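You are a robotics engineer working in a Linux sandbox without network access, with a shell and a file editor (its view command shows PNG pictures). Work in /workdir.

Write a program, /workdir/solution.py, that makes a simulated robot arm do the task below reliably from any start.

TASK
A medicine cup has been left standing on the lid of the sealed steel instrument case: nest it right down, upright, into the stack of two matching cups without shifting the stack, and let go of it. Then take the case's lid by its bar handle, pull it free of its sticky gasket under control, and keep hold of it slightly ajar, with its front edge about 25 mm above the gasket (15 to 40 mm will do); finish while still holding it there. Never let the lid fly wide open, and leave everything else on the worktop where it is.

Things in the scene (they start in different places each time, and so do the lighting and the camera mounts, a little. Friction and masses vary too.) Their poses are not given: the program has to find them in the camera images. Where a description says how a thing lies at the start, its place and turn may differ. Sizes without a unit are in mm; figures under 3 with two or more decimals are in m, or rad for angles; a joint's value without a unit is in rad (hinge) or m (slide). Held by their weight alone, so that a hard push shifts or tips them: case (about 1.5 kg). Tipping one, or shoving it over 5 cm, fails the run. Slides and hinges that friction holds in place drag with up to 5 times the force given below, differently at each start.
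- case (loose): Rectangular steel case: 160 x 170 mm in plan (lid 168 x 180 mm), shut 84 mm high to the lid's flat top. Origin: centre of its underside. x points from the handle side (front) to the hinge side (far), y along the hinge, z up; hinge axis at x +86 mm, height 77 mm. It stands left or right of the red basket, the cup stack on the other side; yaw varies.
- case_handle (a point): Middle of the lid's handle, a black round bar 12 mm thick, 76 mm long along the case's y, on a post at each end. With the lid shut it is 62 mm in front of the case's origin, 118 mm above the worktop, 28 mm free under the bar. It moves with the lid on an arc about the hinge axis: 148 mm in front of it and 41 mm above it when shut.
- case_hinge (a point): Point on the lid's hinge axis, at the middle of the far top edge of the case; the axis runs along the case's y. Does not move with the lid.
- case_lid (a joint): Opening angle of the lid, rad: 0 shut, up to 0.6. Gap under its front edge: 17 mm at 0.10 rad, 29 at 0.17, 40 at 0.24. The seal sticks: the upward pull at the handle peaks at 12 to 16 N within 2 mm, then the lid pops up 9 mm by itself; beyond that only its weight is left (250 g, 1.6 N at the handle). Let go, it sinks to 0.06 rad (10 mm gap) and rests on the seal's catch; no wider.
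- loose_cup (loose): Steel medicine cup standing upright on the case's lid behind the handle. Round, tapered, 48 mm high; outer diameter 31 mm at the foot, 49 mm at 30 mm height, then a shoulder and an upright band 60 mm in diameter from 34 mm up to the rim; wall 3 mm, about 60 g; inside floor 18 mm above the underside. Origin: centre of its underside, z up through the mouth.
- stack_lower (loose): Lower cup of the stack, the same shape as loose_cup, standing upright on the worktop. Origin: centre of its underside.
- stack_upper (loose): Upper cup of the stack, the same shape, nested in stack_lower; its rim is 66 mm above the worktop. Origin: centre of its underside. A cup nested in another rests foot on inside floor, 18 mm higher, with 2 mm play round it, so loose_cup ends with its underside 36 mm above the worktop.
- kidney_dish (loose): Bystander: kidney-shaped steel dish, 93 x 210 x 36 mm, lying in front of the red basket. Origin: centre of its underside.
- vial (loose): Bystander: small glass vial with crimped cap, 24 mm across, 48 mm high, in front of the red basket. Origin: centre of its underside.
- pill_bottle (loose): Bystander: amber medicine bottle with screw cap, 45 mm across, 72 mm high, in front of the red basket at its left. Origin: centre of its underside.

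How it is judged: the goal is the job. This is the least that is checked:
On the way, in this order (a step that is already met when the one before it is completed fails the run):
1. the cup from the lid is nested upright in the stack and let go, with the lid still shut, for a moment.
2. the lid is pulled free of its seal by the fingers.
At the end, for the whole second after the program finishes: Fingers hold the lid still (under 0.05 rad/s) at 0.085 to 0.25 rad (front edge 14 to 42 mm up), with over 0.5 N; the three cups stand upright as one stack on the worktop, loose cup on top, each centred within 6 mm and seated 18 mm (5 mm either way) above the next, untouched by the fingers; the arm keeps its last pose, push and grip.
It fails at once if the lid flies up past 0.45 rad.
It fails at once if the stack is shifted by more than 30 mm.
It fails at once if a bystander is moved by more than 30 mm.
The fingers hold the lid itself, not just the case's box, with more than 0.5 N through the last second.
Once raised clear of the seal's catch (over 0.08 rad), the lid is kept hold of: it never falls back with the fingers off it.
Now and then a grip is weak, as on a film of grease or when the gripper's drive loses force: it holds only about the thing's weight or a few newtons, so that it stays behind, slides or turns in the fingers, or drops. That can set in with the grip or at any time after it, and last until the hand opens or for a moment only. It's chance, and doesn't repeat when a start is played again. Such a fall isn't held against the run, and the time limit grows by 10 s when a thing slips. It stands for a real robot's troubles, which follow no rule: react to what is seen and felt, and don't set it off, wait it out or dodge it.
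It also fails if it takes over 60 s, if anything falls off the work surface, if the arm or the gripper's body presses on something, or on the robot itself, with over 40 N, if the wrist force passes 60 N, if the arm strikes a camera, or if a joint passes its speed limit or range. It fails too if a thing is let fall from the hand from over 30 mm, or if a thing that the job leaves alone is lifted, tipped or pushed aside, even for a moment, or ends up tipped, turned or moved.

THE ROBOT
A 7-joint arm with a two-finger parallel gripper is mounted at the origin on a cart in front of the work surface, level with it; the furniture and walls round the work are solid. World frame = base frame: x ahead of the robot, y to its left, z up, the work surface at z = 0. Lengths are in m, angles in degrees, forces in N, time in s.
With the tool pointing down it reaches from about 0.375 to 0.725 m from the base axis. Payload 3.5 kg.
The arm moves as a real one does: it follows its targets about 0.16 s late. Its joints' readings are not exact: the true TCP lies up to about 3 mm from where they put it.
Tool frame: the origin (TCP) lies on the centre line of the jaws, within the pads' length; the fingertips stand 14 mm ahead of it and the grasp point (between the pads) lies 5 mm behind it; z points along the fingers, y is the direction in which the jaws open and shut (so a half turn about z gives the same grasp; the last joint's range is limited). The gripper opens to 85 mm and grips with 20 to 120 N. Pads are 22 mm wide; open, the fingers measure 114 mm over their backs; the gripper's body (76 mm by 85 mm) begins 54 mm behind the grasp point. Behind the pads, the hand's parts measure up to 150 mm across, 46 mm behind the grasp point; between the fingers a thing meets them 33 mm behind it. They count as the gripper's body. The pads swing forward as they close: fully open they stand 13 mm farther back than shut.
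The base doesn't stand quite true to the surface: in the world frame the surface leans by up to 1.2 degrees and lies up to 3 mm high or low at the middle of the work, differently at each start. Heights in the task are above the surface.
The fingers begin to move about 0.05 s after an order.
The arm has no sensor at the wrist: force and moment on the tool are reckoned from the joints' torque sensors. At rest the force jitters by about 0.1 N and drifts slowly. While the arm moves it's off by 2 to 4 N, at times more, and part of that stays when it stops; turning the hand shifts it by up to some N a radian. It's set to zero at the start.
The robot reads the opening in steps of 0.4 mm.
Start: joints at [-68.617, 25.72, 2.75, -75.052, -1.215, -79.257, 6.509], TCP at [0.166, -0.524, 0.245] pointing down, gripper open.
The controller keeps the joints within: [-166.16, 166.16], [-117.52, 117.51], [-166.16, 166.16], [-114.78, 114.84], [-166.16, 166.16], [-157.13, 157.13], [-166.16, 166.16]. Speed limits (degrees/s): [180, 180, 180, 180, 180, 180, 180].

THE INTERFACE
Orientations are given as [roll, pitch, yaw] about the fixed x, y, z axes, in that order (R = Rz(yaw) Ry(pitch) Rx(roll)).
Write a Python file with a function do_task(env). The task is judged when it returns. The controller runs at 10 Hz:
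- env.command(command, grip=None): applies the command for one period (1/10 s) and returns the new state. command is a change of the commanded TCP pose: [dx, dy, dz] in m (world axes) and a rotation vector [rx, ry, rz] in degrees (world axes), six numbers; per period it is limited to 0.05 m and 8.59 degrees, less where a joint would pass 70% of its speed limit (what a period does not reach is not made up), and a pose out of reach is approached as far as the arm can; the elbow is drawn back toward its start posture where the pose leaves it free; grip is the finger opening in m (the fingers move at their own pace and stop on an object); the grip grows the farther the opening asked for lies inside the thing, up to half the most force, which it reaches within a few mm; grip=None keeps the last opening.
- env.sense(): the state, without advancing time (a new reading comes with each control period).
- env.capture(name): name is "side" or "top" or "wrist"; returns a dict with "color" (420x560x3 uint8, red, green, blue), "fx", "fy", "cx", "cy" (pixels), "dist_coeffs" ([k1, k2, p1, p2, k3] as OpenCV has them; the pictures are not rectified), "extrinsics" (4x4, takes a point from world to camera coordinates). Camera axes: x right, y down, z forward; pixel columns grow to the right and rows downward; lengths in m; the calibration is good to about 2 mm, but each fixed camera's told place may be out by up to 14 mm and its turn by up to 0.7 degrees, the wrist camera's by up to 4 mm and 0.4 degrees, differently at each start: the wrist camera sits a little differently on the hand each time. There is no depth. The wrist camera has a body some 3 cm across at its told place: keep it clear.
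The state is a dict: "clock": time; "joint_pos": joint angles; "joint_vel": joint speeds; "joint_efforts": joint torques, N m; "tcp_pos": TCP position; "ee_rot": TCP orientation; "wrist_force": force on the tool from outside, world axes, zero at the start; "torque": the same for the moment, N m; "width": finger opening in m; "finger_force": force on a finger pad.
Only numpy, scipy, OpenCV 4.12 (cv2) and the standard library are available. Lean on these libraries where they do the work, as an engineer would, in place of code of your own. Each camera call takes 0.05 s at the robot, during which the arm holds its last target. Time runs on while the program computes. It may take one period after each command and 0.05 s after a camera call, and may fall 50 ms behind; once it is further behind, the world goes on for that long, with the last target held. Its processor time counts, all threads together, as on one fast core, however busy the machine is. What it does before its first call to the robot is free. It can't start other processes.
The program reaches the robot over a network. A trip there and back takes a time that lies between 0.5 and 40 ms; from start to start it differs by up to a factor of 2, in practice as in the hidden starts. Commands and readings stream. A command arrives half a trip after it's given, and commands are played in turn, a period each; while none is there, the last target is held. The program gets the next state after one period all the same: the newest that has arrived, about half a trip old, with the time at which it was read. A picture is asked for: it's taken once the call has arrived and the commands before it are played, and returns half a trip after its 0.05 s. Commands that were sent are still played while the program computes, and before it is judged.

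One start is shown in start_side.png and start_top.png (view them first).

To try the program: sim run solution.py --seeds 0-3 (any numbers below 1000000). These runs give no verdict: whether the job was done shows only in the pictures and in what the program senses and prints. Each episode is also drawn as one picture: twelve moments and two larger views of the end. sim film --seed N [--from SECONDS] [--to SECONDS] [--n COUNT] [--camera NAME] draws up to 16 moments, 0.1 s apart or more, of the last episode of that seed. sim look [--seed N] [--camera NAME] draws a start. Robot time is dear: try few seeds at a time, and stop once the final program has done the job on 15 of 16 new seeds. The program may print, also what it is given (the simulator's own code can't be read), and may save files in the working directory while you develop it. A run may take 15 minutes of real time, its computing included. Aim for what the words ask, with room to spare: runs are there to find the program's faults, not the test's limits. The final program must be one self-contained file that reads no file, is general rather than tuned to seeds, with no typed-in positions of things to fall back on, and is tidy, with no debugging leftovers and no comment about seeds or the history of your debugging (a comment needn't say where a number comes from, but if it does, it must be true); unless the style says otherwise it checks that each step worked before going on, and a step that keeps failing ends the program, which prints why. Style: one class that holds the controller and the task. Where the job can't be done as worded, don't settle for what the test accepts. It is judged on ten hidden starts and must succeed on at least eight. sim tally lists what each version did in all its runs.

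View /workdir/start_side.png

View /workdir/start_top.png

```bash
cd /workdir; ls -la; sim --help; sim run --help; sim look --help; sim film --help; nproc; python3 -V
```

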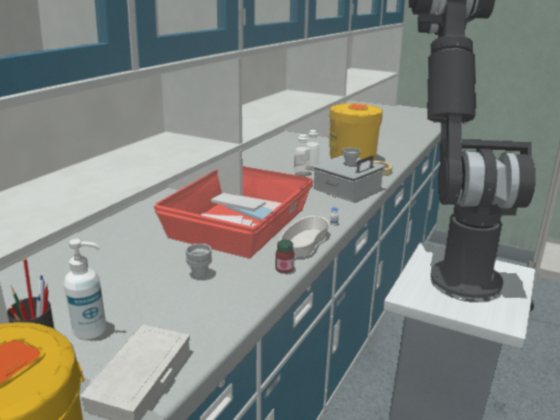

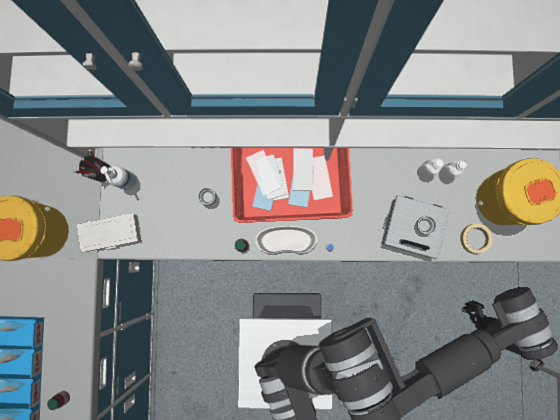

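```text
total 612
drwxr-xr-x  3 agent agent   4096 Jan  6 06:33 .
drwxr-xr-x 23 root  root    4096 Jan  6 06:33 ..
drwxr-xr-x  2 agent agent   4096 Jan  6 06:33 pics
-rw-r--r--  1 agent agent 282912 Jan  1  1970 start_side.png
-rw-r--r--  1 agent agent 326641 Jan  1  1970 start_top.png
usage: sim [-h] {run,look,film,tally} ...

positional arguments:
  {run,look,film,tally}

options:
  -h, --help            show this help message and exit
usage: sim run [-h] [--seeds SEEDS] [--film] program

positional arguments:
  program

options:
  -h, --help     show this help message and exit
  --seeds SEEDS
  --film
usage: sim look [-h] [--seed SEED] [--camera CAMERA]

options:
  -h, --help       show this help message and exit
  --seed SEED
  --camera CAMERA
usage: sim film [-h] [--seed SEED] [--from START] [--to STOP] [--n N]
                [--camera CAMERA]

options:
  -h, --help       show this help message and exit
  --seed SEED
  --from START
  --to STOP
  --n N
  --camera CAMERA
4
Python 3.13.15
```

```bash
cd /workdir; for s in 1 2 3 4 5 6; do sim look --seed $s --camera top; done; sim look --seed 1 --camera wrist; ls pics; sim tally; python3 -c "import cv2,scipy,numpy;print(cv2.__version__,scipy.__version__,numpy.__version__)"; python3 -c "import matplotlib"
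```

```text
picture: /workdir/pics/look_1.png
picture: /workdir/pics/look_2.png
picture: /workdir/pics/look_3.png
picture: /workdir/pics/look_4.png
picture: /workdir/pics/look_5.png
picture: /workdir/pics/look_6.png
picture: /workdir/pics/look_7.png
look_1.png
look_2.png
look_3.png
look_4.png
look_5.png
look_6.png
look_7.png
no runs yet
4.12.0 1.16.1 2.3.5
Traceback (most recent call last):
  File "<string>", line 1, in <module>
    import matplotlib
ModuleNotFoundError: No module named 'matplotlib'
```

```bash
cd /workdir; python3 -c "
import cv2,numpy as np
im=[cv2.imread(f'pics/look_{i}.png') for i in range(1,8)]
print([i.shape for i in im])
cv2.imwrite('m.png',np.vstack([np.hstack(im[:3]),np.hstack(im[3:6])]))"
```

View /workdir/m.png

View /workdir/pics/look_7.png

```text
[(420, 560, 3), (420, 560, 3), (420, 560, 3), (420, 560, 3), (420, 560, 3), (420, 560, 3), (420, 560, 3)]
```

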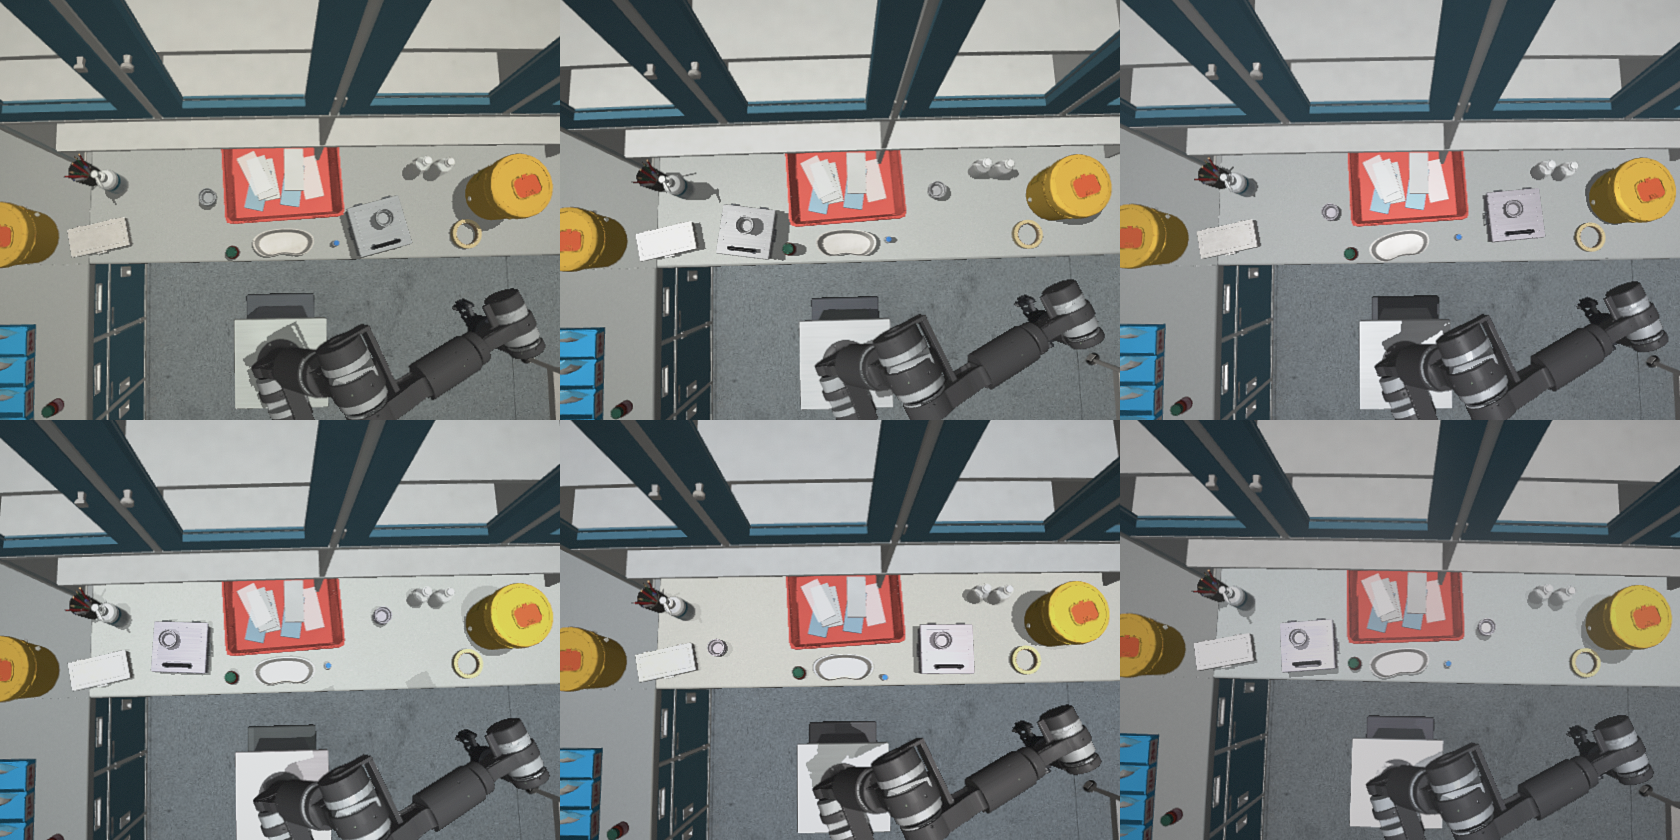

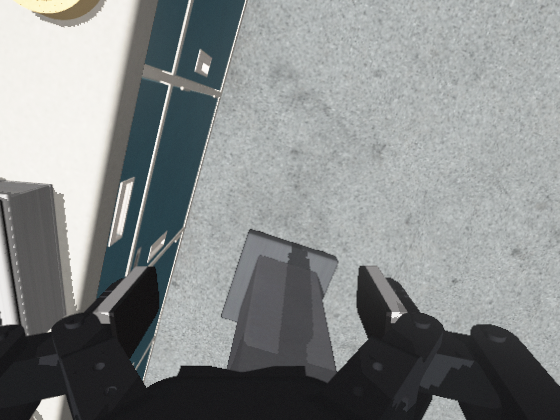

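```bash
cd /workdir; mkdir -p d; cat > probe.py <<'E'
import numpy as np, pickle, time
def do_task(env):
    np.set_printoptions(precision=4,suppress=True)
    s=env.sense(); print(s)
    o={'s':s}
    for n in ('top','side','wrist'):
        c=env.capture(n); o[n]=c
        print(n,{k:v for k,v in c.items() if k!='color'}); print(np.linalg.inv(c['extrinsics']))
    pickle.dump(o,open('/workdir/d/probe_%d.pkl'%(time.time()*1000),'wb'))
E
sim run probe.py --seeds 1; ls d
```

```text
seed 1: ran (1.45 s)
  peaks (forces smoothed over 0.04 s; joint_speed as a share of its limit): {'wrist_N': 0.02, 'joint_speed': 0.0}
  printed:
    {'clock': 0.0, 'joint_pos': array([-68.7332,  25.8567,   2.8936, -75.1929,  -1.0082, -79.252 ,
             6.5665]), 'joint_vel': array([-0.1327, -0.0079,  0.1292,  0.0857,  0.0702,  0.0981,  0.0596]), 'joint_efforts': array([  0.4863, -32.4078,  -1.8101,  14.0502,  -1.1825,   0.0161,
             0.0327]), 'tcp_pos': array([ 0.1669, -0.5231,  0.2428]), 'ee_rot': array([-179.7608,    0.2996,  -72.5019]), 'wrist_force': array([0., 0., 0.]), 'torque': array([ 0.0045, -0.0104,  0.0031]), 'finger_force': 0.0, 'width': 0.08551099999999999}
    top {'fx': 398.1556686711659, 'fy': 398.1556686711659, 'cx': 283.0851621379427, 'cy': 216.57808510344734, 'dist_coeffs': array([-0.0395,  0.    ,  0.    ,  0.    ,  0.    ]), 'extrinsics': array([[-0.0189, -0.9998,  0.0009,  0.009 ],
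           [-0.9965,  0.0188, -0.0815,  0.491 ],
           [ 0.0815, -0.0025, -0.9967,  1.3591],
           [ 0.    ,  0.    ,  0.    ,  1.    ]])}
    [[-0.0189 -0.9965  0.0815  0.3787]
     [-0.9998  0.0188 -0.0025  0.0031]
     [ 0.0009 -0.0815 -0.9967  1.3945]
     [ 0.      0.      0.      1.    ]]
    side {'fx': 520.7822090360396, 'fy': 520.7822090360396, 'cx': 273.48870968097685, 'cy': 203.39438626196502, 'dist_coeffs': array([-0.1144,  0.    ,  0.    ,  0.    ,  0.    ]), 'extrinsics': array([[-0.8984, -0.4389,  0.0117,  0.4326],
           [-0.1902,  0.3651, -0.9113,  0.1808],
           [ 0.3958, -0.821 , -0.4115,  1.2317],
           [ 0.    ,  0.    ,  0.    ,  1.    ]])}
    [[-0.8984 -0.1902  0.3958 -0.0644]
     [-0.4389  0.3651 -0.821   1.1351]
     [ 0.0117 -0.9113 -0.4115  0.6666]
     [ 0.      0.      0.      1.    ]]
    wrist {'fx': 334.8136704270238, 'fy': 334.8136704270238, 'cx': 278.135170450558, 'cy': 208.2122268286402, 'dist_coeffs': array([-0.0249,  0.    ,  0.    ,  0.    ,  0.    ]), 'extrinsics': array([[-0.9537, -0.3008, -0.0044, -0.0042],
           [-0.2902,  0.916 ,  0.2771,  0.4907],
           [-0.0793,  0.2655, -0.9608,  0.5274],
           [ 0.    ,  0.    ,  0.    ,  1.    ]])}
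    [[-0.9537 -0.2902 -0.0793  0.1803]
     [-0.3008  0.916   0.2655 -0.5908]
     [-0.0044  0.2771 -0.9608  0.3708]
     [ 0.      0.      0.      1.    ]]
1 run
probe_1799217313067.pkl
```

```bash
cd /workdir; python3 -c "
import cv2,numpy as np
im=[cv2.imread(f'pics/look_{i}.png') for i in range(1,7)]
r=[cv2.resize(i[140:270,120:460],None,fx=2.8,fy=2.8,interpolation=cv2.INTER_CUBIC) for i in im]
cv2.imwrite('m.png',np.vstack([np.hstack(r[0:2]),np.hstack(r[2:4]),np.hstack(r[4:6])]))
import pickle,glob
o=pickle.load(open(glob.glob('d/probe*')[0],'rb'))
cv2.imwrite('m2.png',np.hstack([cv2.resize(o[k]['color'][...,::-1],None,fx=1.7,fy=1.7,interpolation=cv2.INTER_CUBIC) for k in ('top','side')]))
"
```

View /workdir/m.png

View /workdir/m2.png

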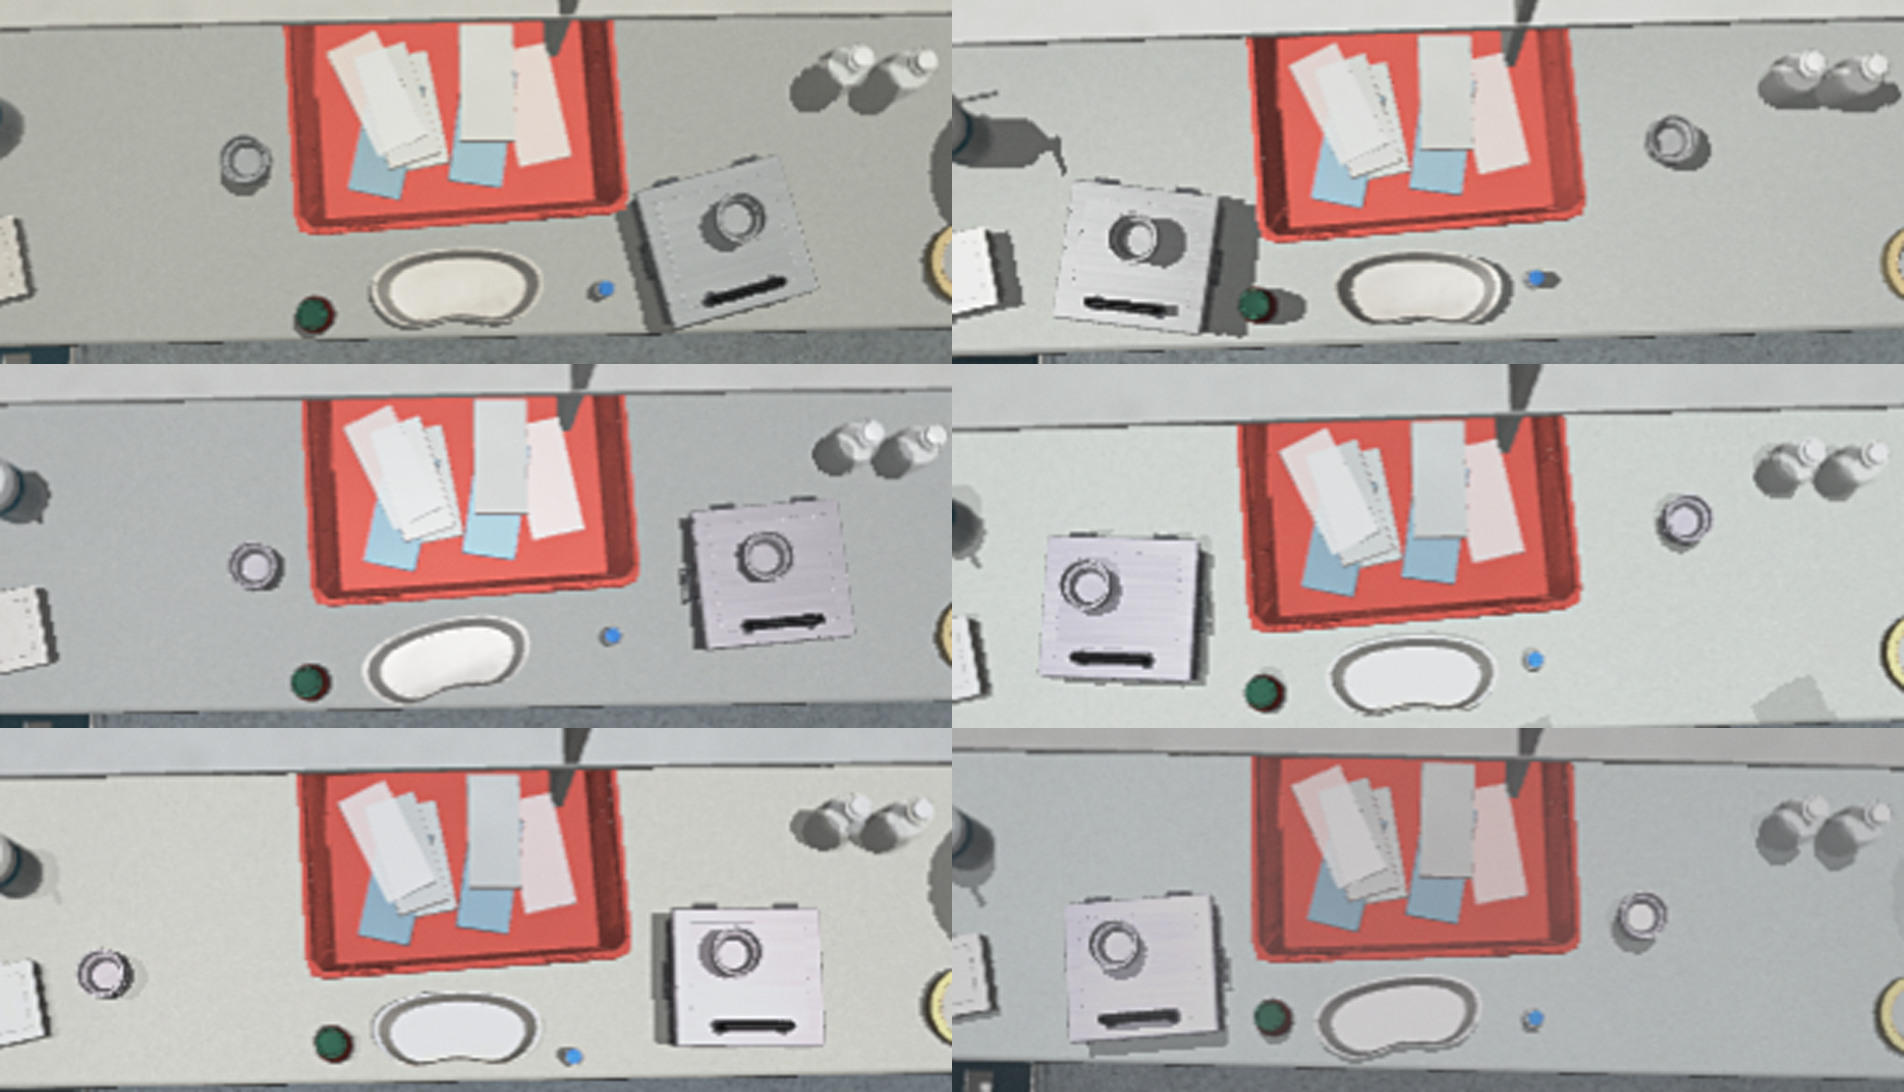

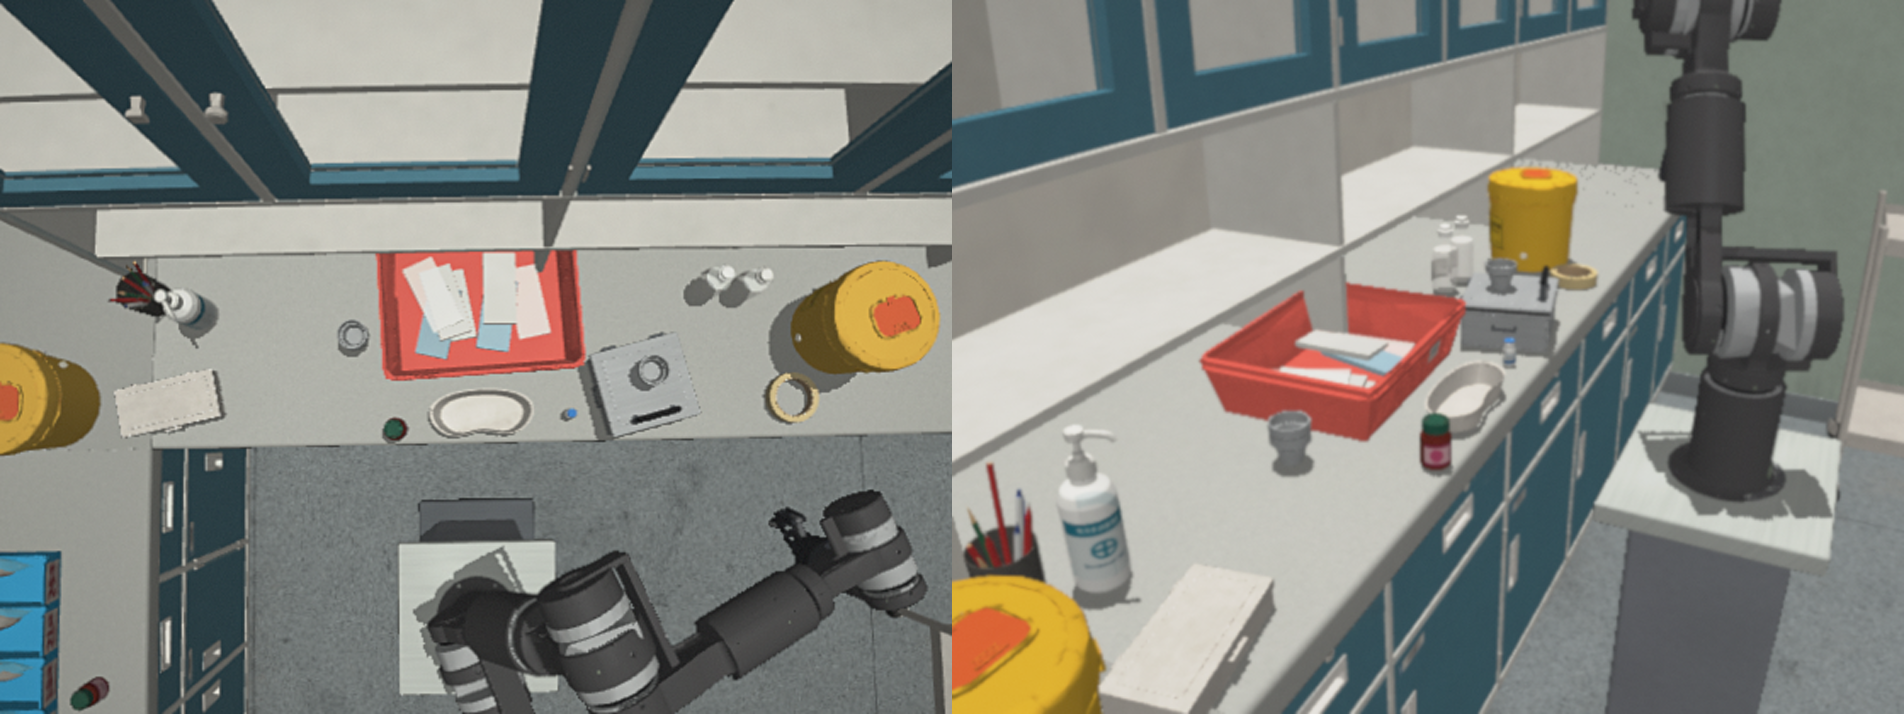

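```bash
cd /workdir; cat > tri.py <<'E'
import cv2,numpy as np,pickle,glob
np.set_printoptions(precision=3,suppress=True)
o=pickle.load(open(sorted(glob.glob('d/probe*'))[0],'rb'))
def ray(c,uv):
    K=np.array([[c['fx'],0,c['cx']],[0,c['fy'],c['cy']],[0,0,1]])
    n=cv2.undistortPoints(np.array([[uv]],float),K,c['dist_coeffs'])[0,0]
    T=np.linalg.inv(c['extrinsics']); d=T[:3,:3]@[*n,1]; return T[:3,3],d/np.linalg.norm(d)
def tri(a,b):
    p,d=ray(o['top'],np.array(a)/1.7); q,e=ray(o['side'],(np.array(b)-[952,0])/1.7)
    t=np.linalg.lstsq(np.c_[d,-e],q-p,rcond=None)[0]; return (p+d*t[0]+q+e*t[1])/2, np.linalg.norm(p+d*t[0]-q-e*t[1])
for n,a,b in [('shelf',(548,246),(1341,246)),('cab',(565,197),(1337,90)),('stack',(353,335),(1290,422)),('cup',(653,371),(1501,263)),('handle',(657,414),(1545,275)),('bin',(897,317),(1536,174)),('pump',(163,297),(1075,432)),('bottle',(727,272),(1444,227)),('basket',(388,378),(1375,402)),('bottlecap',(394,429),(1436,420))]: print(n,*tri(a,b))
E
python3 tri.py
```

```text
shelf [ 0.695 -0.126  0.193] 0.004598205435750972
cab [ 0.695 -0.124  0.459] 0.004698975935229061
stack [0.556 0.251 0.068] 0.0032434969475191823
cup [ 0.469 -0.321  0.139] 0.0019824170179374516
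handle [ 0.388 -0.329  0.127] 0.0049794216515691185
bin [ 0.553 -0.75   0.207] 0.0018508887238882596
pump [0.614 0.57  0.199] 0.005322497016460243
bottle [ 0.653 -0.469  0.143] 0.004235937853901482
basket [0.466 0.179 0.087] 0.009471549045769162
bottlecap [0.371 0.171 0.078] 0.0011613500821730366
```

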